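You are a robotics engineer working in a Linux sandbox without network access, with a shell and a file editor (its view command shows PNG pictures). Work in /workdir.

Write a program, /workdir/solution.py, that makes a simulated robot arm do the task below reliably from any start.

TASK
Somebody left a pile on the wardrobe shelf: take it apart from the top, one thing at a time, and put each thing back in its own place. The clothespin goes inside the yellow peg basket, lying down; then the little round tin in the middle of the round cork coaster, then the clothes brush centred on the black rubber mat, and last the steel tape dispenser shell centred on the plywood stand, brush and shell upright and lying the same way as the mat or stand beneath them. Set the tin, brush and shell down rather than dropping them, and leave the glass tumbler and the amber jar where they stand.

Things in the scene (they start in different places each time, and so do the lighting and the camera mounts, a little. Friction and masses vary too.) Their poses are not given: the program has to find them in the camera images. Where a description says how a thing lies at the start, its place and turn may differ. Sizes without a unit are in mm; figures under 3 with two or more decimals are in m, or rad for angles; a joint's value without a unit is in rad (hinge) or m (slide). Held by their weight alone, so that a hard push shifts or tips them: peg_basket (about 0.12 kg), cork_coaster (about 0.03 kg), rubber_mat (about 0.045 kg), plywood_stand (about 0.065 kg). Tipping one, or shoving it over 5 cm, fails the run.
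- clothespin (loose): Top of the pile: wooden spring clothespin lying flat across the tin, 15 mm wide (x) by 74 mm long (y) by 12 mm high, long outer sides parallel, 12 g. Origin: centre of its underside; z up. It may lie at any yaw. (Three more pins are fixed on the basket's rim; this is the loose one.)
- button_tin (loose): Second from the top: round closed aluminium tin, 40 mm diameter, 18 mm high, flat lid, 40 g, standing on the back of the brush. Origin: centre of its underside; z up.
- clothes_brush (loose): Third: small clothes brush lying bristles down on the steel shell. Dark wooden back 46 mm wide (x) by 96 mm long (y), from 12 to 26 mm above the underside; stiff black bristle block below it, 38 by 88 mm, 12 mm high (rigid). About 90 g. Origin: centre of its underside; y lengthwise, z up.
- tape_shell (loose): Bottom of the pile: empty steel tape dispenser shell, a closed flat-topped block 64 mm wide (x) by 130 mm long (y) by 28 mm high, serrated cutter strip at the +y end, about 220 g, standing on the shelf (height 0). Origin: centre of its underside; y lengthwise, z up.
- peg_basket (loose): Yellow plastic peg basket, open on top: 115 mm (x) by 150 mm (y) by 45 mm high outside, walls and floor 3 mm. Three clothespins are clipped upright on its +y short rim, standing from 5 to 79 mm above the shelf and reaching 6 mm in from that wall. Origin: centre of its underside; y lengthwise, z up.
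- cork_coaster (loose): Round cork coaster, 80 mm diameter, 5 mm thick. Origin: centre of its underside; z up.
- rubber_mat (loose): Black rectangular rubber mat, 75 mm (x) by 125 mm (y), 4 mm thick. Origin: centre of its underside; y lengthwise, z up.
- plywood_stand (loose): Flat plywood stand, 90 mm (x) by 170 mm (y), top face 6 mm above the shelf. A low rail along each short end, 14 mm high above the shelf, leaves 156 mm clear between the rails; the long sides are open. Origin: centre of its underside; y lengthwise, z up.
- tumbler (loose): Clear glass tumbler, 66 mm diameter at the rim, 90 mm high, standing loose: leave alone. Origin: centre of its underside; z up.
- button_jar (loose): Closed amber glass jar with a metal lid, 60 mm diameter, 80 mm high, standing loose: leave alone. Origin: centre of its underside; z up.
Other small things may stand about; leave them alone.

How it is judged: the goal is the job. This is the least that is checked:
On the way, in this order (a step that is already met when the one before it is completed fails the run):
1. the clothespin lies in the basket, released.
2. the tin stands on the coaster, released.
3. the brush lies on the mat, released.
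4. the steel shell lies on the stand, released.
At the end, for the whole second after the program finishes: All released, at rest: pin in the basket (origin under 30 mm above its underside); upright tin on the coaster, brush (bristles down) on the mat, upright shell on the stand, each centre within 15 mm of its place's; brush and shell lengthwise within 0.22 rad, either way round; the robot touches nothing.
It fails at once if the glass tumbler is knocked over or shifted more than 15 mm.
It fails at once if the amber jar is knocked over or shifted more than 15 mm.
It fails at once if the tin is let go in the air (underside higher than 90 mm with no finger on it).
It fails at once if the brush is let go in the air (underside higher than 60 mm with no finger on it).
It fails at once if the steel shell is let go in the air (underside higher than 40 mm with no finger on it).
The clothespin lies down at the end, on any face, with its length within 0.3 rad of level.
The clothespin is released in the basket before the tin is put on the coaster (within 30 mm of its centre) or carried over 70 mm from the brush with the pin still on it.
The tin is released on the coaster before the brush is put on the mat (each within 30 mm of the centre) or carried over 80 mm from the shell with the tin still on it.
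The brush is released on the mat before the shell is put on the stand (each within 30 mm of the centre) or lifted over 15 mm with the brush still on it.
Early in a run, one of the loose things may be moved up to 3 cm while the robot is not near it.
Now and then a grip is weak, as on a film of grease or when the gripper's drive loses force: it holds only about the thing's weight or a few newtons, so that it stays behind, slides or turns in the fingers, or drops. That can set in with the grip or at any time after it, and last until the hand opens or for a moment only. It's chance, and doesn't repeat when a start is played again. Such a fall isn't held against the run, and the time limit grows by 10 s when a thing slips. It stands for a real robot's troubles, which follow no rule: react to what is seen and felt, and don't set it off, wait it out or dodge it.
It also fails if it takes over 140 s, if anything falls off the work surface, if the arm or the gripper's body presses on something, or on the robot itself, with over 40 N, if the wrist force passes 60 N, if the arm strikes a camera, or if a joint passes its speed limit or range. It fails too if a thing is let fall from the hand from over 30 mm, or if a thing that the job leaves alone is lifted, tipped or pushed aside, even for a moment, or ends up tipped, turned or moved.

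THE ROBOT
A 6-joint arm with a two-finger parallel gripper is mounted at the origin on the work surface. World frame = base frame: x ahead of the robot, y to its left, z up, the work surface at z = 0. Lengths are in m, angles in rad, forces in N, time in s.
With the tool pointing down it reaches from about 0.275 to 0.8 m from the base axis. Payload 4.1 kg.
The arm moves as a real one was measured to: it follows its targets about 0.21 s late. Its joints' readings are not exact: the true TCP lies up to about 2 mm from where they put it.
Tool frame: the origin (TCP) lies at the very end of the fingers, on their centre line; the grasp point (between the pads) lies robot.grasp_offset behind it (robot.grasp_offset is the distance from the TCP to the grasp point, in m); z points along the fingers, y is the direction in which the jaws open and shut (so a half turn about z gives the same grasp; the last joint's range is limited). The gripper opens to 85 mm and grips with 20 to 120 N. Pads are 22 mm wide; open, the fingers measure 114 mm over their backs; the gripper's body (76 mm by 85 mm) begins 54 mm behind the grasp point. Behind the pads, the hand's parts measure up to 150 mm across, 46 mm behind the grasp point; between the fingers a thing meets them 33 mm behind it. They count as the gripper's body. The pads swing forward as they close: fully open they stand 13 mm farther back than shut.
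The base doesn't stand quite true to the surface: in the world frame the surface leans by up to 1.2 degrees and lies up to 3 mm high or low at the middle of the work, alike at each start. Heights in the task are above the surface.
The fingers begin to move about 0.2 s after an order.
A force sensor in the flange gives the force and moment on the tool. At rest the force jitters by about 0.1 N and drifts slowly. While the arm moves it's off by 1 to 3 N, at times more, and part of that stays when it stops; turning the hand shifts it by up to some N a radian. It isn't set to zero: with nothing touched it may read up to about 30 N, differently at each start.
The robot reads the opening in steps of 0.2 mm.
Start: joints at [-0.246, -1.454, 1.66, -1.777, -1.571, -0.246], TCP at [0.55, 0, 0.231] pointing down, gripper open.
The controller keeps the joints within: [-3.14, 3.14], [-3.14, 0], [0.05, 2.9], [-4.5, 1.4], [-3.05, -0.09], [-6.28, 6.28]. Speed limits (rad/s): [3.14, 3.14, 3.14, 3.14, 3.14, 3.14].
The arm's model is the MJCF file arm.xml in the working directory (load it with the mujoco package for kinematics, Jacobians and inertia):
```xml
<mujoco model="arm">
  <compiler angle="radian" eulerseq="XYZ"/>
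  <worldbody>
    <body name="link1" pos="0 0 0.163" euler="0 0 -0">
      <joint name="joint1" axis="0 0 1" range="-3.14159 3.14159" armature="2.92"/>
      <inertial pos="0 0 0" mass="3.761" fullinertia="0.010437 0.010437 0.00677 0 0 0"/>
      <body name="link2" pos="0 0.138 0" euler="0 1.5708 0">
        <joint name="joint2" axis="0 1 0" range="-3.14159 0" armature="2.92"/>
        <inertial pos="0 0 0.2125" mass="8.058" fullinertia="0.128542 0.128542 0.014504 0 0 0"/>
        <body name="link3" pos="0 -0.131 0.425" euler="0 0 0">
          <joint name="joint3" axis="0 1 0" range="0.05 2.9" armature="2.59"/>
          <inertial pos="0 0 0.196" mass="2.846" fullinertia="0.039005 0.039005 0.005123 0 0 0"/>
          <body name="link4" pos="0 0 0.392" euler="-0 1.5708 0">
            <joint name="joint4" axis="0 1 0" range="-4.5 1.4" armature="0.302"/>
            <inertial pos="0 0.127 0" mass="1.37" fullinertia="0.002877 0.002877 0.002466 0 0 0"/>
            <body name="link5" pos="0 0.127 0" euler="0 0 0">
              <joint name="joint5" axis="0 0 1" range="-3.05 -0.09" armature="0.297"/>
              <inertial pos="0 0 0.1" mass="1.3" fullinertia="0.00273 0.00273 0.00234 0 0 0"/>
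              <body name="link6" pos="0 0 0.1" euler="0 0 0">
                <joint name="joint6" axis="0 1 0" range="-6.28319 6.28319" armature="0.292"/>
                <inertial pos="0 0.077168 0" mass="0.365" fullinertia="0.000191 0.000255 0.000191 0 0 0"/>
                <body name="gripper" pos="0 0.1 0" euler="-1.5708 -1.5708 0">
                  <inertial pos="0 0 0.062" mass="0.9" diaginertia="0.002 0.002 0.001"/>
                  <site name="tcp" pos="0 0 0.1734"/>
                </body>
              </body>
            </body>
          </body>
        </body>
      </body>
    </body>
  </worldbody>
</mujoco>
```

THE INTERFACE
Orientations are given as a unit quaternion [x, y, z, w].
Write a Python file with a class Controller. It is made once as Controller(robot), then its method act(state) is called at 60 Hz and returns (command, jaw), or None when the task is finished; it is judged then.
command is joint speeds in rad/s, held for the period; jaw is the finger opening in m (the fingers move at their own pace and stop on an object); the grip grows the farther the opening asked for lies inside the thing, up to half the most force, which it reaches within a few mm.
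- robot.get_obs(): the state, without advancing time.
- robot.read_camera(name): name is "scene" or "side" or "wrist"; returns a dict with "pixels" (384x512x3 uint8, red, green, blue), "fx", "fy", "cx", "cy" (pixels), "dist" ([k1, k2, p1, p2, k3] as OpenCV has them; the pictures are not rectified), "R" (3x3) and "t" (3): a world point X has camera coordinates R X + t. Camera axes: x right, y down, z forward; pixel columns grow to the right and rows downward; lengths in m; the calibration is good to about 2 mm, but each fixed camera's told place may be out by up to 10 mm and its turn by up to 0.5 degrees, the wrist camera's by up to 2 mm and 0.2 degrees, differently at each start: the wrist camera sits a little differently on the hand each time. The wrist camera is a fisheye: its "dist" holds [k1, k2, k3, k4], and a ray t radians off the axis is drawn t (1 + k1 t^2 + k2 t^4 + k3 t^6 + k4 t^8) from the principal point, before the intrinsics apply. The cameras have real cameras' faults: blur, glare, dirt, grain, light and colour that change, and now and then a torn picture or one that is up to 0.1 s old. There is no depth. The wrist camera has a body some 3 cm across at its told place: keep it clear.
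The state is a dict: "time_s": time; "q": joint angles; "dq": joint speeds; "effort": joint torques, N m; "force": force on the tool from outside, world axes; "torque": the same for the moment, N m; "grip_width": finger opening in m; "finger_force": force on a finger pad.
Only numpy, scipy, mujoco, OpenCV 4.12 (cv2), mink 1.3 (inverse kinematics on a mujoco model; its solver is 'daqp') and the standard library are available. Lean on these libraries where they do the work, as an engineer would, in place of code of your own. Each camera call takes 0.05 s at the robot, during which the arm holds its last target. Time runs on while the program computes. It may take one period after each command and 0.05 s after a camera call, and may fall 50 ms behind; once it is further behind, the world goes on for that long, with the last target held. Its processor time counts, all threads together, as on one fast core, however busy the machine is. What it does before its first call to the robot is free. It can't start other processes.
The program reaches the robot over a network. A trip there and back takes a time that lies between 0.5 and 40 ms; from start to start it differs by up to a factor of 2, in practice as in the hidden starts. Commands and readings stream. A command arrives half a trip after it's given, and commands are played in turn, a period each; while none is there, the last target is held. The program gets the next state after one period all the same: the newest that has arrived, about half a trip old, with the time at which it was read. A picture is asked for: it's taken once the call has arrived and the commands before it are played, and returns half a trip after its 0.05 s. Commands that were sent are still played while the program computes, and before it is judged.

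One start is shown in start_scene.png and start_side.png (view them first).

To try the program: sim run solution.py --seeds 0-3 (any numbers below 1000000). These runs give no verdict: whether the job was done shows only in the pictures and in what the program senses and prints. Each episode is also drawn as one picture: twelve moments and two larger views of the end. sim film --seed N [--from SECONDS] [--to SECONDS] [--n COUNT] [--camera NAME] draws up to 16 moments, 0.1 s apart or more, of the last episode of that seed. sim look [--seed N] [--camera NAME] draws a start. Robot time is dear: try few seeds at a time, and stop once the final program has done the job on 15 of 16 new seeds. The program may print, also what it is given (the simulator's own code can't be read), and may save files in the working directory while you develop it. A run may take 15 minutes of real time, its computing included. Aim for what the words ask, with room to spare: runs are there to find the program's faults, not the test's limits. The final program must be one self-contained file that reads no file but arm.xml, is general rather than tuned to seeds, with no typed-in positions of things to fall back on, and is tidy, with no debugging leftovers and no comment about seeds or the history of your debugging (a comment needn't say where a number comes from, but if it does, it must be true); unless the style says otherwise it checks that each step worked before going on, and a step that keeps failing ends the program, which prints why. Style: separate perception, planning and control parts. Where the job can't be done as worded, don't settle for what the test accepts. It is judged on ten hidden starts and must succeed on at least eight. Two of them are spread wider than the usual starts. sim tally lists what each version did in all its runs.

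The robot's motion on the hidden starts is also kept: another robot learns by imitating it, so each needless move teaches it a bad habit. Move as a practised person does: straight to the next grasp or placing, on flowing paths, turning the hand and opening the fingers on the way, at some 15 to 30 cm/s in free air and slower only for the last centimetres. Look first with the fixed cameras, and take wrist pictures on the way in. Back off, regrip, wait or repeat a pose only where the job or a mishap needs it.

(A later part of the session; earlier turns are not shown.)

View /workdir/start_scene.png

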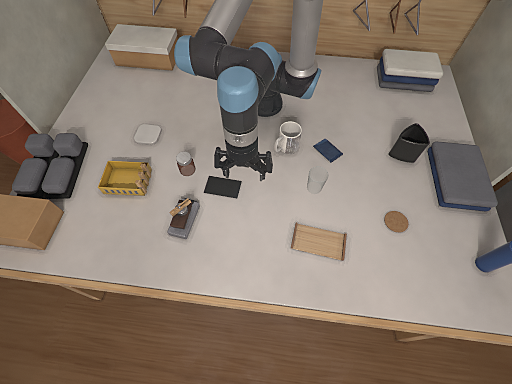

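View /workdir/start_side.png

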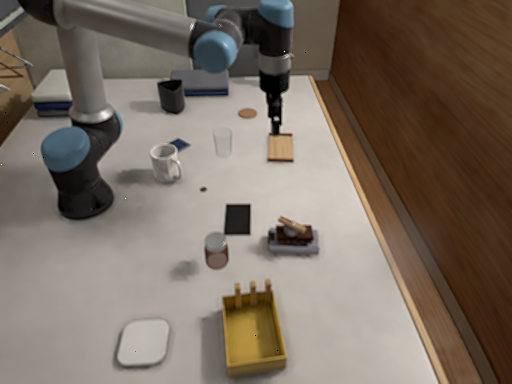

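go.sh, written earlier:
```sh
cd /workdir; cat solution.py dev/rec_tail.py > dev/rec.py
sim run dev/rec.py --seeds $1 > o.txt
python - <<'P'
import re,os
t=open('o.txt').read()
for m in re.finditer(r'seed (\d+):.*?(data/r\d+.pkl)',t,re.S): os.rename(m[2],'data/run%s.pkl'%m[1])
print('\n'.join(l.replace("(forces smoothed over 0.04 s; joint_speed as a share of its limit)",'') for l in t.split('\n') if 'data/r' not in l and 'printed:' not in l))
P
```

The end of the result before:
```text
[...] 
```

```bash
cd /workdir; export OMP_NUM_THREADS=1; python - <<'E'
import sys,re;sys.path.insert(0,'dev');from ed import edit
s=open('solution.py').read()
def between(a,b): i=s.index(a);return s[i:s.index(b,i)]
edit(
("    edges: str = 'plain'  # 'sharp' tells a grey thing from its shadow, 'faint' is for glass\n",
 "    edges: str = 'plain'  # or 'sharp' (not a shadow's), 'faint' (glass), 'tinted' (next to its colour)\n"),
("'dark wood', seat","'dark wood', 'tinted', seat"),
("        floor = {'plain': 0.012, 'sharp': 0.004, 'faint': 0.001}[kind] +","        floor = {'sharp': 0.004, 'faint': 0.001}.get(kind, 0.012) +"),
("""0.05, 0.03)
""","""0.05, 0.03)
        if kind == 'tinted':
            likeness = cv2.blur(colour_likeness('dark wood', self.pyramid[level]), (3, 3))
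            gain *= 0.2 + 0.8 * ramp(cv2.dilate(likeness, np.ones((3, 3))), 0.1, 0.5)
"""),
("kind in ('plain', 'sharp', 'faint')","kind in ('plain', 'sharp', 'faint', 'tinted')"),
("    def supports(self, name):",'''    def track_next(self, view, name):
        """Refines the pose of what a thing lies on, from a view in which the thing was just found."""
        under = self.supports(name)[:1]
        thing = self.things[name]
        view.hide([transform(thing.frame, thing.shape.hull())])
        for other in under:
            fit = fit_thing(view, other, 0.02, 0.2, pull=2.0)
            if fit.quality > 0.8 and fit.fixed > 0.15:
                other.pose = fit.pose

    def supports(self, name):'''),
("""            seen = self.eyes.track(self.wrist_view(), name, reach, 0.4)
""","""            view = self.wrist_view()
            seen = self.eyes.track(view, name, reach, 0.4)
            if seen and route.left <= route.drop:
                self.eyes.track_next(view, name)
"""),
("[:2]) < 0.007 and","[:2]) < 0.012 and"),
("        yield from arm.wait(0.8, lambda: arm.firm)\n","        yield from arm.wait(0.8, lambda: arm.firm)\n        yield from arm.wait(0.05)\n"),
("        if quality < 0.75 * grip.quality:","        if grip.quality > 0.7 and quality < 0.75 * grip.quality:"),
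)
E
python dev/t10.py; python dev/t8.py
```

```text
pin      | n50 miss  3 bad  1 p90 3.6 | n50 miss  3 bad  1 p90 3.6 | n50 miss  5 bad  1 p90 3.4
tin      | n48 miss  8 bad  0 p90 3.2 | n48 miss 10 bad  0 p90 3.4 | n48 miss 14 bad  0 p90 3.4
brush    | n54 miss  3 bad  0 p90 3.9 | n54 miss  6 bad  0 p90 3.8 | n54 miss  8 bad  1 p90 4.1
shell    | n47 miss  0 bad  0 p90 2.8 | n47 miss  0 bad  1 p90 3.1 | n47 miss  0 bad  2 p90 3.1
basket   | n47 miss  0 bad  4 p90 4.6 | n47 miss  2 bad  3 p90 5.6 | n47 miss  5 bad  5 p90 7.0
coaster  | n46 miss  3 bad  0 p90 1.7 | n46 miss  4 bad  0 p90 1.9 | n46 miss  8 bad  0 p90 1.7
mat      | n46 miss  4 bad  0 p90 2.2 | n46 miss  7 bad  0 p90 2.4 | n46 miss 11 bad  0 p90 2.4
stand    | n47 miss 16 bad  0 p90 3.8 | n47 miss 18 bad  1 p90 4.7 | n47 miss 27 bad  1 p90 3.1
[('stand', 30, 28.4, 0.012, 10), ('stand', 30, 28.4, 0.032, 10), ('basket', 128, 5.2, 0.003, 12), ('basket', 128, 5.2, 0.032, 13), ('basket', 128, 5.6, 0.003, 7), ('basket', 128, 5.6, 0.012, 7), ('basket', 128, 5.6, 0.032, 7), ('basket', 3, 4.6, 0.003, 7), ('basket', 3, 4.6, 0.012, 8), ('basket', 3, 4.6, 0.032, 8), ('basket', 3, 4.9, 0.003, 9), ('basket', 3, 4.9, 0.032, 9), ('basket', 34, 4.9, 0.012, 7), ('basket', 34, 4.9, 0.032, 12), ('brush', 1, 13.0, 0.032, 16), ('pin', 14, 1.9, 0.003, 8), ('pin', 14, 1.9, 0.012, 8), ('pin', 14, 1.9, 0.032, 12), ('shell', 14, 21.4, 0.032, 21), ('shell', 6, 25.9, 0.012, 20), ('shell', 6, 25.9, 0.032, 19)]
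101 0.97 [0.9, 1.01, 1.03, 1.21, 0.8, 0.8, 0.59, 0.56, 0.74, 0.57] [[447.0, -205.0], [529.0, 102.0]]
103 1.14 [0.88, 0.94, 1.08, 1.05, 0.73, 0.73, 0.54, 0.65, 0.69, 0.27] [[413.0, -194.0], [318.0, 60.0]]
108 1.52 [0.86, 1.07, 1.08, 1.24, 0.86, 0.86, 0.68, 0.59, 0.83, 0.41] [[320.0, -219.0], [301.0, 343.0]]
117 1.07 [0.96, 0.99, 1.09, 1.19, 0.77, 0.77, 0.78, 0.5, 0.64, 0.3] [[445.0, -191.0], [308.0, 289.0]]
118 1.15 [0.79, 0.98, 1.04, 1.16, 0.72, 0.72, 0.59, 0.48, 0.67, 0.39] [[487.0, -229.0], [333.0, 344.0]]
123 1.33 [0.89, 1.05, 1.04, 0.96, 0.77, 0.77, 0.47, 0.71, 0.93, 0.41] [[429.0, -202.0], [388.0, 116.0]]
126 1.59 [0.69, 0.98, 1.14, 1.12, 0.73, 0.73, 0.62, 0.59, 0.8, 0.54] [[435.0, -208.0], [479.0, 214.0]]
140 1.14 [0.77, 0.96, 1.07, 1.23, 0.64, 0.64, 0.52, 0.65, 0.78, 0.24] [[456.0, -151.0], [292.0, 234.0]]
142 1.20 [0.75, 1.03, 1.1, 1.13, 0.78, 0.78, 0.5, 0.69, 0.91, 0.43] [[464.0, -196.0], [468.0, 185.0]]
146 4.55 [0.72, 0.91, 1.0, 1.11, 0.56, 0.56, 0.51, 0.54, 0.75, 0.34] [[549.0, -165.0], [466.0, 206.0]]
147 1.38 [0.82, 0.97, 1.06, 1.24, 0.82, 0.82, 0.63, 0.72, 0.75, 0.26] [[413.0, -174.0], [280.0, 98.0]]
16 0.97 [0.69, 1.04, 1.05, 1.14, 0.86, 0.86, 0.74, 0.5, 0.74, 0.37] [[488.0, -265.0], [357.0, 306.0]]
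21 1.26 [0.66, 0.92, 1.02, 1.09, 0.78, 0.78, 0.51, 0.66, 0.76, 0.47] [[415.0, -183.0], [411.0, 208.0]]
1.2366394678987342 4.547158682999999
```

```bash
cd /workdir; export OMP_NUM_THREADS=1; cat > dev/t11.py <<'E'
exec(open('dev/an.py').read().split('if __name__')[0])
import glob,re
n=0
for fn in sorted(glob.glob('data/run*.pkl')):
    s=re.findall(r'\d+',fn)[0];L,SH,F=load(s)
    ff=np.array([l['finger_force'] for l in L]);j=np.array([l['jaw'] for l in L]);t=np.array([l['time_s'] for l in L])
    for a,b in zip(*[np.flatnonzero(np.diff(j)<-.005),[None]*99]):
        e=a+1+np.argmax(j[a+1:]!=j[a+1]);f=ff[a:e]
        if f.max(initial=0)<10: continue
        n+=1;k=np.argmax(f>10)+3
        if f[k:].min()<.6*f.max():
            m=k+np.argmax(f[k:]<.6*f.max());print(s,round(t[a+k],1),'jaw',j[a+1].round(3),'after %.2f'%(t[a+m]-t[a+k]),f[m-1:m+24:2].round(1).tolist())
print(n)
E
python dev/t11.py
cat > dev/mis_tail.py <<'E'

_C2=Controller
class Controller(_C2):
    done=None
    def place(s, grip):
        s.done=s.done or set()
        if grip.name in s.done: return (yield from super().place(grip))
        s.done.add(grip.name); arm=s.arm; th=s.things[grip.name]
        rng=np.random.default_rng(int(abs(th.pose[0])*1e5)); others=s.obstacles(grip.name)
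        for _ in range(2000):
            p=th.pose[:2]+rng.uniform(-.22,.22,2); yaw=arm.reference[3]+rng.uniform(-1,1); base=s.eyes.seat_height(grip.name,p)
            goal=np.r_[p,base-grip.origin[2]+.001,yaw]
            room=clearances([goal],body_points(th.shape.width+.024,grip),others)[0]
            flat=np.array([o.shape.top<.01 and o.outside(p)<-.025 and grip.name in('pin','tin') for o in others])
            if in_work_area(p,-.08) and base<.01 and (room[~flat]>.012).all() and (room.min()<.03): break
        r=Route(plan_path(arm.reference,goal,.012,.03,TRAVEL_HEIGHT,body_points(th.shape.width,grip),others),.03,.006)
        yield from arm.follow(r); yield from arm.set_down(goal[2]-.001); yield from arm.open_to(th.shape.width+.008)
        print('\nMISPLACED',grip.name,p.round(3),base)
        off=np.r_[rng.uniform(-.04,.04,2)]
        yield from arm.follow(Route(arch(arm.reference,np.r_[p+off,.117,yaw+rng.uniform(-1,1)],.09,0,.117,(.02,.02),0))); arm.jaw=th.shape.width-.002; yield from arm.wait(.4)
        th.pose=np.r_[p+rng.uniform(-.04,.04,2),0]
        return False
E
sed -i 's#cat solution.py dev/rec_tail.py#cat solution.py dev/rec_tail.py $2#' dev/go.sh; bash dev/go.sh 40-42 dev/mis_tail.py
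```

```text
1 20.1 jaw 0.062 after 0.15 [64.7, 23.1, 8.7, 5.6, 4.8, 3.6, 0.0, 0.0, 0.0, 0.0, 0.0, 0.0, 0.0]
117 7.5 jaw 0.038 after 0.22 [28.6, 16.5, 15.7, 14.9, 14.6, 14.6, 14.5, 14.5, 14.5, 14.5, 14.5, 14.5, 14.5]
31 4.4 jaw 0.013 after 0.18 [35.2, 10.4, 3.3, 1.1, 0.4, 0.0, 0.0, 0.0, 0.0, 0.0, 0.0, 0.0, 0.0]
31 24.2 jaw 0.044 after 0.58 [47.5, 15.9, 8.1, 6.2, 5.8, 44.0, 44.9, 44.9, 44.9, 44.9, 44.9, 44.9, 44.9]
32 17.3 jaw 0.044 after 0.17 [37.7, 10.5, 3.4, 2.8, 2.3, 1.1, 0.0, 0.0, 0.0, 0.0, 0.0, 0.0, 0.0]
4 3.4 jaw 0.012 after 0.15 [37.4, 12.0, 3.8, 1.3, 0.7, 0.0, 0.0, 0.0, 0.0, 0.0, 0.0, 0.0, 0.0]
8 11.1 jaw 0.038 after 0.18 [28.1, 8.6, 3.3, 2.7, 1.0, 0.0, 0.0, 0.0, 0.0, 0.0, 0.0, 0.0, 0.0]
8 22.8 jaw 0.044 after 0.17 [37.6, 10.4, 3.3, 2.6, 2.0, 0.6, 0.0, 0.0, 0.0, 0.0, 0.0, 0.0, 0.0]
98
seed 40: ran (24.69 s, 1.28 s of it while the program computed)
  peaks : {'wrist_N': 7.57, 'joint_speed': 0.51}
    
    MISPLACED pin [ 0.502 -0.161] 0.0
    <SETDOWN 14.1 from 9.0 to -0.0> [14s pin ok 0.2mm] 
    MISPLACED tin [0.595 0.156] 0.0
    
      23.3 s  stopping: cannot find the tin lying the right way up
seed 41: ran (26.52 s, 0.84 s of it while the program computed)
  peaks : {'wrist_N': 12.84, 'joint_speed': 0.48}
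    
    MISPLACED pin [0.373 0.052] 0.0
    <SETDOWN 14.6 from 16.0 to -3.8> [15s pin ok 0.2mm] 
    MISPLACED tin [ 0.545 -0.055] 0.0
    
      25.2 s  stopping: cannot find the tin lying the right way up
seed 42: ran (27.95 s, 1.39 s of it while the program computed)
  peaks : {'wrist_N': 9.37, 'joint_speed': 0.53}
    
    MISPLACED pin [0.479 0.06 ] 0.0
    <SETDOWN 15.0 from 9.0 to 0.1> [15s pin ok 0.2mm] 
    MISPLACED tin [0.608 0.064] 0.0
    
      26.6 s  stopping: cannot find the tin lying the right way up
3 run
```

```bash
cd /workdir; export OMP_NUM_THREADS=1; f(){ python dev/an.py $@ | grep -v ' sc ' | awk '{q=substr($4,2)+0; if(q>0.42)print}'; echo; }; f 40 19 24; cp pics/m0.png pics/a1.png; f 41 6 15;cp pics/m0.png pics/a2.png; f 41 20 26;cp pics/m0.png pics/a3.png; f 42 21 28; cat > dev/cat.py <<'E'
import cv2,numpy as np,sys
I=[cv2.imread('pics/%s.png'%n) for n in sys.argv[1:]];W=max(i.shape[1] for i in I)
cv2.imwrite('pics/m0.png',np.vstack([np.pad(i,((0,0),(0,W-i.shape[1]),(0,0))) for i in I]))
E
python dev/cat.py a1 a2 a3 m0
```

View /workdir/pics/m0.png

```text
 21.1 tin     wr q0.47 s1.00 f0.50 [590.9 153.7] 0.000 d [-31.8   2.    0. ] b0.000
 22.0 tin     wr q0.49 s1.00 f0.50 [591.2 153.2] 0.000 d [-31.5   1.5   0. ] b0.000
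 22.0 tin     wr q0.48 s0.62 f0.26 [598.4  -1.9] 0.000 d [-5.6 -7.9  0. ] b0.054
 22.0 tin     wr q0.44 s1.00 f0.50 [745.  -20.3] 0.000 d [-3.   5.7  0. ] b0.054
 22.0 tin     wr q0.47 s1.00 f0.50 [590.9 152.1] 0.000 d [-31.8   0.5   0. ] b0.005
 22.0 tin     wr q0.43 s0.69 f0.27 [600.8  -7.9] 0.000 d [-3.2 -5.9  0. ] b0.028
 22.0 tin     wr q0.48 s1.00 f0.50 [590.9 153.1] 0.000 d [-31.8   1.5   0. ] b0.003
 22.0 tin     wr q0.47 s1.00 f0.50 [590.9 152.1] 0.000 d [-31.8   0.5   0. ] b0.004
 22.0 tin     si q0.43 s0.74 f0.30 [589.6 460.1] 0.000 d [1.6 6.1 0. ] b0.000
 22.0 tin     si q0.43 s0.74 f0.30 [589.6 460.1] 0.000 d [0. 0. 0.] b0.000
 22.0 tin     si q0.55 s0.44 f0.19 [248.5 309.6] 0.000 d [  4.5 -16.4   0. ] b0.000
 22.0 tin     si q0.55 s0.44 f0.19 [248.5 309.6] 0.000 d [0. 0. 0.] b0.000
 22.0 tin     si q0.53 s0.78 f0.31 [604.9 168.1] 0.000 d [ 8.9 -5.9  0. ] b0.000
 22.0 tin     si q0.53 s0.78 f0.31 [604.9 168.1] 0.000 d [0. 0. 0.] b0.000
 22.0 tin     si q0.44 s1.00 f0.50 [608.2 168.1] 0.000 d [3.3 0.  0. ] b0.000
 22.0 tin     si q0.45 s1.00 f0.50 [609.  168.4] 0.000 d [ -3.  -13.6   0. ] b0.000
 22.0 tin     si q0.52 s0.79 f0.32 [605.7 168.4] 0.000 d [-3.3  0.   0. ] b0.000
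 22.0 tin     si q0.45 s1.00 f0.50 [609.  168.4] 0.000 d [0. 0. 0.] b0.000
 22.9 tin     wr q0.49 s1.00 f0.50 [590.5 153.5] 0.000 d [-16.3 -14.9   0. ] b0.000
 22.9 tin     wr q0.46 s1.00 f0.50 [591.1 149.7] 0.000 d [-15.7 -18.8   0. ] b0.028
 22.9 tin     wr q0.43 s1.00 f0.50 [586.8 147.8] 0.000 d [-41.2  21.8   0. ] b0.028
 23.3 tin     wr q0.51 s1.00 f0.50 [590.4 153.7] 0.000 d [-15.6 -14.4   0. ] b0.000
 23.3 tin     wr q0.46 s1.00 f0.50 [591.3 148.9] 0.000 d [-14.7 -19.3   0. ] b0.028

  6.9 pin     wr q1.00 s1.00 f0.42 [374.4  52.5] 1.267 d [-20.2  -5.2  72.2] b0.000
  6.9 pin     wr q0.99 s1.00 f0.42 [374.8  52. ] 1.267 d [ 2.8 22.  72.2] b0.000
  6.9 pin     wr q1.00 s1.00 f0.42 [374.8  52.4] 1.267 d [ -5.2 -25.6  72.2] b0.000
  6.9 pin     wr q0.72 s1.00 f0.42 [372.2  55.5] 1.267 d [-22.5  -2.3  72.2] b0.028
  6.9 pin     wr q0.73 s1.00 f0.42 [373.  59.] 1.247 d [ 9.  21.  71.1] b0.028
  6.9 pin     wr q0.72 s1.00 f0.42 [371.9  55.8] 1.264 d [ -8.1 -14.2  72. ] b0.028
  7.3 pin     wr q1.01 s1.00 f0.42 [374.8  52.4] 1.250 d [ 0.  0. -1.] b0.000
  7.7 pin     wr q1.01 s1.00 f0.42 [374.2  51.8] 1.270 d [-0.6 -0.6  1.2] b0.000
  9.5 pin     wr q0.86 s0.57 f0.20 [374.8  52.2] 1.270 d [0.5 0.5 0. ] b0.000
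 11.0 pin     GRIP q0.83 -0.5 (0.86, 0.008) 0.001
 11.0 basket  wr q0.91 s0.92 f0.44 [694.4 129.4] 1.634 d [-1.3  2.7  0.5] b0.000
 11.3 pin     GRIP q0.64 -1.0 (0.86, 0.015) 0.001
 11.3 pin     GRIP q0.64 -0.7 (0.86, 0.015) 0.016
 11.3 basket  wr q0.91 s0.67 f0.25 [694.4 127.9] 1.600 d [ 0.  -1.5 -1.9] b0.000
 14.8 pin     wr q0.56 s0.90 f0.42 [694.6 127.9] 1.600 d [0. 0. 0.] b0.003

 22.0 tin     wr q0.52 s1.00 f0.50 [537.9 -55.9] 0.000 d [26.4 12.8  0. ] b0.000
 22.0 tin     wr q0.53 s1.00 f0.50 [539.2 -55.9] 0.000 d [27.7 12.8  0. ] b0.004
 22.0 tin     wr q0.51 s1.00 f0.50 [548.2 -53.7] 0.000 d [36.7 15.   0. ] b0.028
 22.9 tin     wr q0.51 s1.00 f0.50 [540.4 -56.7] 0.000 d [29. 12.  0.] b0.000
 22.9 tin     wr q0.48 s1.00 f0.50 [545.9 -48.2] 0.000 d [34.4 20.5  0. ] b0.054
 22.9 tin     wr q0.53 s1.00 f0.50 [540.6 -53.2] 0.000 d [29.1 15.5  0. ] b0.028
 22.9 tin     wr q0.45 s0.88 f0.39 [ 412.  -187.8] 0.000 d [-8.  22.2  0. ] b0.028
 22.9 tin     wr q0.43 s0.55 f0.25 [ 523.5 -189.1] 0.000 d [-8.5 12.9  0. ] b0.028
 22.9 tin     wr q0.45 s0.88 f0.39 [ 412.  -187.8] 0.000 d [ 24.  -25.8   0. ] b0.028
 22.9 tin     wr q0.50 s1.00 f0.50 [540.7 -56.4] 0.000 d [29.2 12.3  0. ] b0.004
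 22.9 tin     wr q0.50 s1.00 f0.50 [540.4 -56.7] 0.000 d [29. 12.  0.] b0.003
 22.9 tin     si q0.43 s1.00 f0.50 [ 514.  -182.5] 0.000 d [ 30.  -28.5   0. ] b0.000
 22.9 tin     si q0.43 s1.00 f0.50 [ 514.  -182.5] 0.000 d [0. 0. 0.] b0.000
 22.9 tin     si q0.45 s0.31 f0.08 [453.2 633.8] 0.000 d [ 1.2 -4.2  0. ] b0.000
 22.9 tin     si q0.46 s0.31 f0.08 [453.2 633.8] 0.000 d [0. 0. 0.] b0.000
 22.9 tin     si q0.70 s0.79 f0.32 [ 431.5 -216. ] 0.000 d [19.5 18.   0. ] b0.000
 22.9 tin     si q0.70 s0.79 f0.32 [ 431.5 -216. ] 0.000 d [0. 0. 0.] b0.000
 22.9 tin     si q0.43 s1.00 f0.50 [ 400.7 -228.1] 0.000 d [-30.8 -12.1   0. ] b0.000
 22.9 tin     si q0.62 s1.00 f0.50 [547.5 -56.4] 0.000 d [7.5 1.6 0. ] b0.000
 22.9 tin     si q0.62 s1.00 f0.50 [547.5 -56.4] 0.000 d [0. 0. 0.] b0.000
 22.9 tin     si q0.58 s1.00 f0.50 [544.1 -59.7] 0.000 d [-3.4 -3.3  0. ] b0.000
 22.9 tin     si q0.46 s1.00 f0.50 [ 401.  -227.5] 0.000 d [21.  -1.5  0. ] b0.000
 22.9 tin     si q0.67 s0.77 f0.31 [ 431.1 -215.4] 0.000 d [30.1 12.1  0. ] b0.000
 22.9 tin     si q0.46 s1.00 f0.50 [ 401.  -227.5] 0.000 d [0. 0. 0.] b0.000
 23.8 tin     wr q0.54 s1.00 f0.50 [539.6 -55.7] 0.000 d [-6.7  1.8  0. ] b0.000
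 23.8 tin     wr q0.54 s1.00 f0.50 [539.7 -55.6] 0.000 d [-0.3 26.4  0. ] b0.000
 23.8 tin     wr q0.49 s1.00 f0.50 [554.4 -47.1] 0.000 d [ 8.  10.4  0. ] b0.054
 23.8 tin     wr q0.44 s0.75 f0.30 [ 513.8 -122. ] 0.000 d [5.8 0.  0. ] b0.054
 23.8 tin     wr q0.49 s1.00 f0.50 [554.4 -47.1] 0.000 d [ 46.4 -21.1   0. ] b0.054
 23.8 tin     wr q0.54 s1.00 f0.50 [539.1 -56.1] 0.000 d [-7.2  1.4  0. ] b0.004
 23.8 tin     wr q0.43 s0.65 f0.26 [ 500.8 -152.9] 0.000 d [ 0.8 -6.9  0. ] b0.004
 23.8 tin     wr q0.55 s1.00 f0.50 [539.2 -56.1] 0.000 d [ 7.2 25.9  0. ] b0.004
 23.8 tin     wr q0.54 s1.00 f0.50 [546.4 -52.1] 0.000 d [0.  5.4 0. ] b0.028
 23.8 tin     wr q0.49 s0.69 f0.27 [ 506.7 -138.8] 0.000 d [ 6.7 -0.8  0. ] b0.028
 25.2 tin     wr q0.43 s1.00 f0.50 [ 458.8 -195.1] 0.000 d [-1.2 14.9  0. ] b0.000

 23.3 tin     wr q0.51 s1.00 f0.50 [606.7  62.9] 0.000 d [-14.6   8.8   0. ] b0.000
 24.4 tin     wr q0.59 s1.00 f0.50 [607.   62.4] 0.000 d [-14.3   8.3   0. ] b0.000
 24.4 tin     wr q0.57 s1.00 f0.50 [608.6  63.7] 0.000 d [-12.7   9.6   0. ] b0.005
 24.4 tin     wr q0.46 s1.00 f0.50 [614.3  67.9] 0.000 d [-7.  13.8  0. ] b0.028
 24.4 tin     wr q0.57 s1.00 f0.50 [607.9  62.9] 0.000 d [-13.4   8.8   0. ] b0.003
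 24.4 tin     si q0.56 s1.00 f0.50 [617.3  60.8] 0.000 d [13.3 -9.2  0. ] b0.000
 24.4 tin     si q0.56 s1.00 f0.50 [617.3  60.8] 0.000 d [0. 0. 0.] b0.000
 25.0 tin     wr q0.58 s1.00 f0.50 [607.1  62.4] 0.000 d [-10.2   1.6   0. ] b0.000
 25.0 tin     wr q0.55 s1.00 f0.50 [608.4  63. ] 0.000 d [-9.   2.1  0. ] b0.003
```

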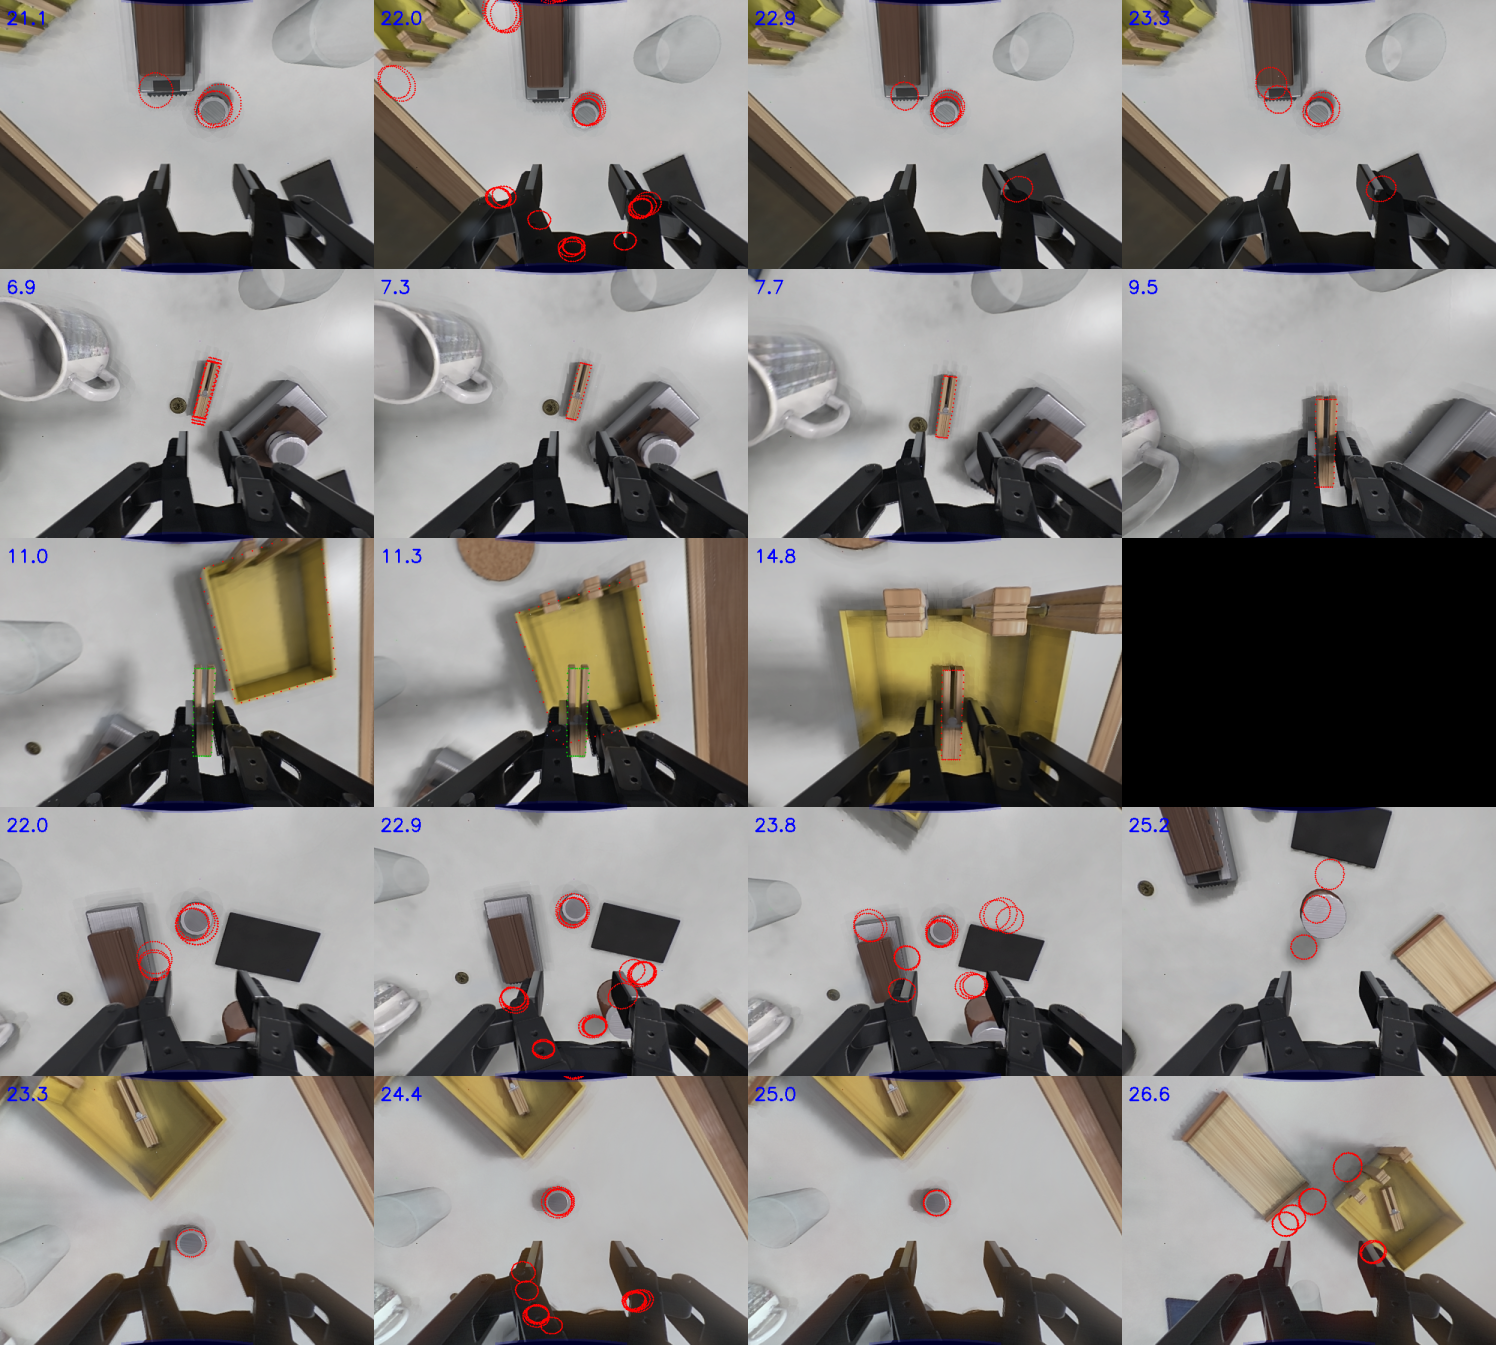

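```bash
cd /workdir; export OMP_NUM_THREADS=1; cat > dev/t12.py <<'E'
exec(open('dev/t7.py').read().split('if __name__==')[0])
for s,ts,p in((40,(21.1,22,22.9),(595,156)),(41,(22,22.9,23.8),(545,-55)),(42,(23.3,24.4,25),(608,64))):
    L,SH,F=load(s);st,d=start(s);r=R(d);e=Eyes(r,K);e.survey(st)
    e.things['pin']=Thing(SHAPES['pin'],e.things['basket'].pose,.003)
    for t in ts:
        n,st,sh,k=min((x for x in SH if x[0]=='wrist'),key=lambda x:abs(x[1]['time_s']-t));r.d={'wrist':sh}
        v,h=e.look('wrist',st);f=fit_thing(v,Thing(SHAPES['tin'],np.r_[p,0]/1e3),.02,0);t0=time.process_time()
        ok=e.search(v,'tin',np.array(p)/1e3+[.05,.03],.25)
        print(s,t,'%.2f'%f.quality,(f.pose[:2]*1e3-p).round(),ok,(e.things['tin'].pose[:2]*1e3-p).round(),e.things['tin'].base,'%.2f'%(time.process_time()-t0))
E
python - <<'E'
import sys,re;sys.path.insert(0,'dev');from ed import edit
s=open('solution.py').read()
def between(a,b): i=s.index(a);return s[i:s.index(b,i)]
edit(
("ramp(light, 0.2, 0.45)\n","ramp(light, 0.2, 0.45) * (1 - 0.5 * ramp(np.abs(light - 1), 0.2, 0.08))\n"),
("'metal', seat","'metal', 'sharp', seat"),
(between("            spots = colour_spots(view, shape, base, shape.colour)","                fit = fit_thing(view, Thing(shape, np.r_[spot, 0], base), 0.04"),
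'''            spots = [around]
            for colour in (shape.colour, 'any'):
                spots += islice((spot for spot in colour_spots(view, shape, base, colour)
                                 if np.linalg.norm(spot - around) < reach and self.seat_height(name, spot) == base), 4)
            for spot in spots:
'''),
)
E
python dev/t12.py; python dev/t10.py | head -2
```

```text
40 21.1 0.68 [2. 2.] True [2. 2.] 0.0 0.06
40 22 0.72 [3. 2.] True [3. 2.] 0.0 0.06
40 22.9 0.72 [3. 2.] True [3. 3.] 0.0 0.06
41 22 0.77 [ 3. -1.] True [ 2. -1.] 0.0 0.07
41 22.9 0.75 [ 3. -1.] True [ 3. -1.] 0.0 0.09
41 23.8 0.79 [ 2. -1.] True [ 2. -1.] 0.0 0.07
42 23.3 0.66 [0. 0.] True [-0. -0.] 0.0 0.07
42 24.4 0.73 [ 0. -1.] True [-0. -1.] 0.0 0.04
42 25 0.75 [ 0. -1.] True [-0. -1.] 0.0 0.04
pin      | n62 miss  3 bad  1 p90 3.3 | n62 miss  3 bad  1 p90 3.4 | n62 miss  5 bad  1 p90 3.2
tin      | n54 miss  9 bad  0 p90 3.3 | n54 miss 14 bad  0 p90 3.5 | n54 miss 18 bad  0 p90 3.3
```

```bash
cd /workdir; export OMP_NUM_THREADS=1; python - <<'E'
import sys,re;sys.path.insert(0,'dev');from ed import edit
edit(
("""            self.report(f'the {name} has slipped out of the fingers')
            yield from arm.brake(route)
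            return False
""","""            yield from arm.brake(route)
            if arm.holding:
                grip.sag = max(grip.sag, 0.015)
                return (yield from self.place(grip))
            self.report(f'the {name} has slipped out of the fingers')
            return False
"""),
("""        if not arm.firm and route.done <= 0.06:""","""        if not arm.firm and route.done <= 0.06 and start[2] < self.clear_height:"""),
("low]), lambda: not arm.holding)","low]), lambda: not arm.holding or arm.touching())"),
("        arm.jaw = width - self.SQUEEZE\n","        arm.jaw = width - self.SQUEEZE * (3 if careful else 1)\n"),
("- width) > 0.005:","- width) > 0.006:"),
)
E
bash dev/go.sh 40-43 dev/mis_tail.py
```

```text
seed 40: ran (64.57 s, 0.96 s of it while the program computed)
  peaks : {'wrist_N': 9.49, 'joint_speed': 0.53}
    
    MISPLACED pin [ 0.502 -0.162] 0.0
    <SETDOWN 13.8 from 9.0 to 0.2> [14s pin ok 0.9mm] 
    MISPLACED tin [0.568 0.25 ] 0.0
    
      23.7 s  the grip on the tin is weak
    <BRAKE 23.7> 
      27.5 s  the grip on the tin is weak
    <BRAKE 27.5> <SETDOWN 34.4 from 9.0 to -0.1> [35s tin ok 1.2mm] 
    MISPLACED brush [0.573 0.207] 0.0
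    <SETDOWN 48.4 from 9.0 to 0.3> [49s brush ok 1.6mm 0.01] 
    MISPLACED shell [0.63 0.07] 0.0
    <SETDOWN 62.1 from 9.0 to 0.4> [62s shell ok 0.8mm 0.05] 
seed 41: ran (29.32 s, 1.26 s of it while the program computed)
  peaks : {'wrist_N': 13.62, 'joint_speed': 0.34}
    
    MISPLACED pin [0.373 0.052] 0.0
    <SETDOWN 13.6 from 9.0 to 0.1> [14s pin ok 0.5mm] <SETDOWN 19.7 from 1.0 to -5.0> 
    MISPLACED tin [0.56  0.153] 0.0
    
      28.0 s  stopping: cannot find the tin lying the right way up
seed 42: ran (68.54 s, 1.75 s of it while the program computed)
  peaks : {'wrist_N': 18.16, 'joint_speed': 0.55}
    <SETDOWN 7.1 from 1.0 to -3.7> 
    MISPLACED pin [ 0.348 -0.291] 0.0
    
      12.2 s  the grip on the pin is weak
    <BRAKE 12.2> <SETDOWN 15.1 from 15.0 to -3.4> <SETDOWN 23.1 from 9.0 to -0.2> [23s pin ok 0.6mm] 
    MISPLACED tin [ 0.508 -0.065] 0.0
    <SETDOWN 36.5 from 9.0 to 0.1> [37s tin ok 1.9mm] 
    MISPLACED brush [0.404 0.084] 0.0
    <SETDOWN 51.1 from 9.0 to 0.4> [51s brush ok 3.0mm -0.01] 
    MISPLACED shell [0.479 0.059] 0.0
    <SETDOWN 65.9 from 9.0 to 0.6> [67s shell ok 3.1mm -0.01] 
seed 43: ran (62.18 s, 0.84 s of it while the program computed)
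  peaks : {'wrist_N': 12.43, 'joint_speed': 0.54}
    
    MISPLACED pin [ 0.462 -0.138] 0.0
    <SETDOWN 14.3 from 9.0 to 0.4> [15s pin ok 0.6mm] 
    MISPLACED tin [ 0.524 -0.341] 0.0
    <SETDOWN 29.6 from 9.0 to -0.2> [30s tin ok 0.4mm] 
    MISPLACED brush [ 0.658 -0.226] 0.0
    <SETDOWN 43.9 from 9.0 to -0.1> [44s brush ok 1.5mm -0.02] 
    MISPLACED shell [ 0.498 -0.093] 0.0
    <SETDOWN 59.8 from 9.0 to 0.6> [60s shell ok 1.8mm 0.03] 
4 run
```

```bash
cd /workdir; export OMP_NUM_THREADS=1; python dev/an.py 41 17 30 | grep -v ' s[ci] ' | awk '{q=substr($4,2)+0; if(q>0.45)print}'
```

View /workdir/pics/m0.png

```text
 28.0 tin     wr q0.56 s1.00 f0.50 [ 377.  -683.1] 0.000 d [-40.   17.9   0. ] b0.000
 28.0 tin     wr q0.56 s1.00 f0.50 [ 376.8 -683.3] 0.000 d [4.8 6.7 0. ] b0.000
 28.0 tin     wr q0.56 s1.00 f0.50 [ 376.8 -683.3] 0.000 d [-19.2 -41.3   0. ] b0.000
 28.0 tin     wr q0.56 s1.00 f0.50 [ 377.1 -683.3] 0.000 d [45.1 -9.3  0. ] b0.000
 28.0 tin     wr q0.56 s1.00 f0.50 [ 376.8 -683.3] 0.000 d [-19.2 -25.3   0. ] b0.000
```

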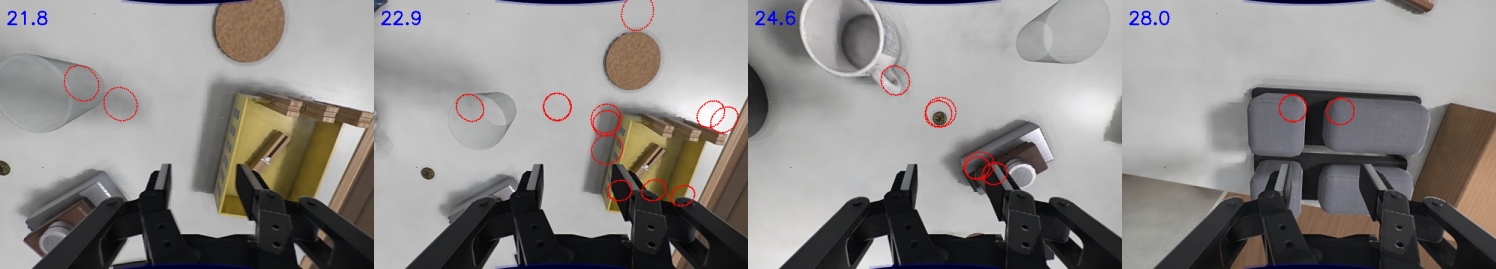

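```bash
cd /workdir; export OMP_NUM_THREADS=1; python - <<'E'
import sys,re;sys.path.insert(0,'dev');from ed import edit
edit(
("self.find_again(name)\n","self.find_again(name, taken_from[:2])\n"),
("def find_again(self, name):","def find_again(self, name, taken_from):"),
("        for spot in self.eyes.likely_spots(arm.state, name)[:2]:\n","        spots = self.eyes.likely_spots(arm.state, name)[:2] + [taken_from]\n        for spot in sorted(spots, key=lambda spot: np.linalg.norm(spot - around)):\n"),
("for fits in sightings]","for fits in sightings if agreed_score(fits) > 0.45]"),
)
E
cat > dev/t13.py <<'E'
exec(open('dev/t7.py').read().split('if __name__==')[0])
from multiprocessing import Pool
def one(s):
    st,d=start(s);e=Eyes(R(d),K);e.survey(st);T=e.things;out=[];ref=np.array([.55,0,.231,0]);clear=0
    for n in PILE:
        th=T[n];names=[k for k in T if k!=n];O=[T[k] for k in names]
        g=grasp_pose(n,th,ref[3],O);B=body_points(APPROACH_OPENING[n])
        entry=th.base+th.shape.top+.022
        P=plan_path(ref,g,max(clear-ref[2],0),entry-g[2],max(TRAVEL_HEIGHT,entry+.03),B,list(T.values()))
        def note(tag,P,B):
            c=clearances(P[::2],B,O).min(0)
            for k,x in zip(names,c):
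                if k in BYSTANDERS or k=='basket' or (k in PILE and tag=='carry' and False): out.append((round(x*1e3),s,n,tag,k))
        note('pick',P[len(P)//2:],B)
        grip=Grip(n,np.array([0,0,th.base-g[2]]),1);pl=T[PLACES[n]]
        p=placing_pose(grip,pl,g[3],O);B=body_points(th.shape.width,grip)
        P=plan_path(g,p,.012,.045 if n=='pin' else .022,TRAVEL_HEIGHT-grip.origin[2],B,O,[T[b] for b in BYSTANDERS])
        note('carry',P[:-14 if n=='pin' else None],B);note('release',np.array([p]),body_points(th.shape.width+RELEASE_GAP))
        th.pose=np.r_[pl.pose[:2],p[3]];th.base=pl.shape.seat;ref=p;clear=max(th.base+th.shape.top,pl.shape.top)+.004
    return out
with Pool(4) as p: r=sorted(sum(p.map(one,list(range(100,148))+list(range(24))+list(range(30,37))),[]))
for x in r[:25]:print(x)
E
python dev/t13.py
```

```text
(0, 109, 'shell', 'pick', 'basket')
(3, 109, 'shell', 'carry', 'basket')
(4, 14, 'shell', 'pick', 'jar')
(6, 16, 'brush', 'release', 'jar')
(7, 102, 'shell', 'pick', 'basket')
(8, 120, 'shell', 'release', 'tumbler')
(9, 117, 'shell', 'pick', 'basket')
(12, 0, 'pin', 'release', 'basket')
(12, 1, 'pin', 'release', 'basket')
(12, 2, 'pin', 'release', 'basket')
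(12, 3, 'pin', 'release', 'basket')
(12, 4, 'pin', 'release', 'basket')
(12, 5, 'pin', 'release', 'basket')
(12, 6, 'pin', 'release', 'basket')
(12, 8, 'pin', 'release', 'basket')
(12, 9, 'pin', 'release', 'basket')
(12, 10, 'pin', 'release', 'basket')
(12, 11, 'pin', 'release', 'basket')
(12, 12, 'pin', 'release', 'basket')
(12, 13, 'pin', 'release', 'basket')
(12, 14, 'pin', 'release', 'basket')
(12, 15, 'pin', 'release', 'basket')
(12, 16, 'brush', 'carry', 'jar')
(12, 16, 'pin', 'release', 'basket')
(12, 17, 'pin', 'release', 'basket')
```

```bash
cd /workdir; export OMP_NUM_THREADS=1; python - <<'E'
import sys,re;sys.path.insert(0,'dev');from ed import edit
s=open('solution.py').read()
def between(a,b): i=s.index(a);return s[i:s.index(b,i)]
edit(
("RELEASE_GAP = 0.012\nROOM = 0.018  # clearance that is enough","NARROW_GAP = 0.014   # opening beyond a thing's width where it is hemmed in\nRELEASE_GAP = 0.010\nROOM = 0.018         # clearance that is enough\nTIGHT = 0.010        # clearance that calls for care"),
("and its least clearance.","and its least room to the side."),
("return poses[best], room[best].min()","return poses[best], room[best, beside].min(initial=np.inf)"),
(between("def grasp_pose","def is_placed"),'''def plan_grasp(name, thing, yaw, obstacles):
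    """The hand pose and opening for taking a thing, coming from `yaw`, and whether it is hemmed in."""
    shape = thing.shape
    middle = np.r_[thing.pose[:2], thing.base + TIP_HEIGHT[name] - pad_setback(shape.width)]
    yaws = yaw + np.linspace(-1.5, 1.5, 21) if shape.round else [nearest_yaw(thing.pose[2], yaw)]
    slides = [0] if shape.round else np.linspace(-0.18, 0.18, 7) * shape.length
    poses, costs = [], []
    for option, slide, rise in product(yaws, slides, (0, 0.002, 0.004)):
        poses.append([*(middle + turn(option) @ [slide, 0, rise]), option])
        costs.append(abs(option - yaw) + 60 * abs(slide) + 250 * rise)
    for opening in (APPROACH_OPENING[name], shape.width + NARROW_GAP):
        pose, room = roomiest(np.array(poses), costs, body_points(opening), obstacles)
        if room > TIGHT:
            break
    return pose, opening, opening < APPROACH_OPENING[name]


def plan_placing(grip, place, yaw, obstacles):
    """The hand pose at which the held thing rests on its place, coming from `yaw`."""
    shape = SHAPES[grip.name]
    along = nearest_yaw(place.pose[2], yaw)
    yaws = (yaw + np.linspace(-1.5, 1.5, 21) if shape.round else
            along + np.linspace(-0.4, 0.4, 9) if place.shape.hollow else [along])
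    poses, costs = [], []
    for option, aside in product(yaws, (0, -0.004, 0.004)):
        offset = turn(option) @ ([0, aside, 0] - grip.origin)
        poses.append([*(np.r_[place.pose[:2], place.shape.seat] + offset), option])
        costs.append(abs(option - yaw) + 150 * abs(aside))
    return roomiest(np.array(poses), costs, body_points(shape.width + RELEASE_GAP), obstacles)[0]


def carried_along(pose, before, after):
    """A hand pose moved as a thing has moved from pose `before` to pose `after`."""
    change = wrap(after[2] - before[2])
    return np.r_[after[:2] + turn(change)[:2, :2] @ (pose[:2] - before[:2]), pose[2], pose[3] + change]


'''),
("""        opening, width, top = APPROACH_OPENING[name], thing.shape.width, thing.base + thing.shape.top
        goal = grasp_pose(name, thing, arm.reference[3], others)
""","""        planned_for, width, top = thing.pose, thing.shape.width, thing.base + thing.shape.top
        goal, opening, hemmed_in = plan_grasp(name, thing, arm.reference[3], others)
"""),
("grasp_pose(name, thing, route.goal[3], others)","carried_along(goal, planned_for, thing.pose)"),
("        if careful:\n","        if careful or hemmed_in:\n"),
("        start = arm.reference\n","        start, planned_for = arm.reference, place.pose\n        goal = plan_placing(grip, place, start[3], others)\n"),
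("""        def aim(yaw):
            return placing_pose(grip, place, yaw, others) +""","""        def aim():
            return carried_along(goal, planned_for, place.pose) +"""),
("aim(route.goal[3])","aim()"),("aim(start[3])","aim()"),
)
edit(("g=grasp_pose(n,th,ref[3],O);B=body_points(APPROACH_OPENING[n])","g,op,hem=plan_grasp(n,th,ref[3],O);B=body_points(op)\n        if hem or np.linalg.norm(g[:2]-th.pose[:2])>.001: print(s,n,hem,np.linalg.norm(g[:2]-th.pose[:2]).round(3))"),("placing_pose","plan_placing"),("r[:25]","[x for x in r if x[2:]!=('pin','release','basket')][:10]"),f='dev/t13.py')
E
python dev/t13.py;  bash dev/go.sh 109,14,16,120
```

```text
102 shell True 0.0
14 shell False 0.023
7 shell False 0.008
109 shell True 0.0
117 shell False 0.016
130 shell False 0.023
(-3, 109, 'shell', 'pick', 'basket')
(3, 109, 'shell', 'carry', 'basket')
(10, 102, 'shell', 'pick', 'basket')
(11, 16, 'brush', 'release', 'jar')
(13, 14, 'shell', 'pick', 'jar')
(13, 120, 'shell', 'release', 'tumbler')
(14, 35, 'pin', 'carry', 'basket')
(15, 0, 'pin', 'carry', 'basket')
(15, 14, 'shell', 'carry', 'basket')
(15, 107, 'pin', 'carry', 'basket')
seed 109: ran (30.32 s, 1.08 s of it while the program computed)
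  peaks : {'wrist_N': 14.2, 'joint_speed': 0.48}
    [6s pin ok 0.2mm] [12s tin ok 1.9mm] <SETDOWN 19.6 from 1.0 to -1.9> [20s brush ok 2.3mm -0.01] [28s shell ok 1.0mm 0.00] 
seed 14: ran (32.0 s, 1.43 s of it while the program computed)
  peaks : {'wrist_N': 8.08, 'joint_speed': 0.42}
    [7s pin ok 1.2mm] 
       9.0 s  the grip on the tin is weak
    <BRAKE 9.0> [14s tin ok 1.1mm] [22s brush ok 1.0mm 0.00] [30s shell ok 1.9mm -0.01] 
seed 16: ran (29.3 s, 0.91 s of it while the program computed)
  peaks : {'wrist_N': 11.67, 'joint_speed': 0.49}
    <BRAKE 5.1> [8s pin ok 0.9mm] [15s tin ok 1.4mm] [21s brush ok 4.0mm 0.00] [27s shell ok 2.1mm -0.02] 
seed 120: ran (33.24 s, 0.38 s of it while the program computed)
  peaks : {'wrist_N': 8.64, 'joint_speed': 0.43}
    [7s pin ok 1.3mm] [13s tin ok 1.3mm] [22s brush ok 2.8mm 0.01] [31s shell ok 4.8mm -0.01] 
4 run
```

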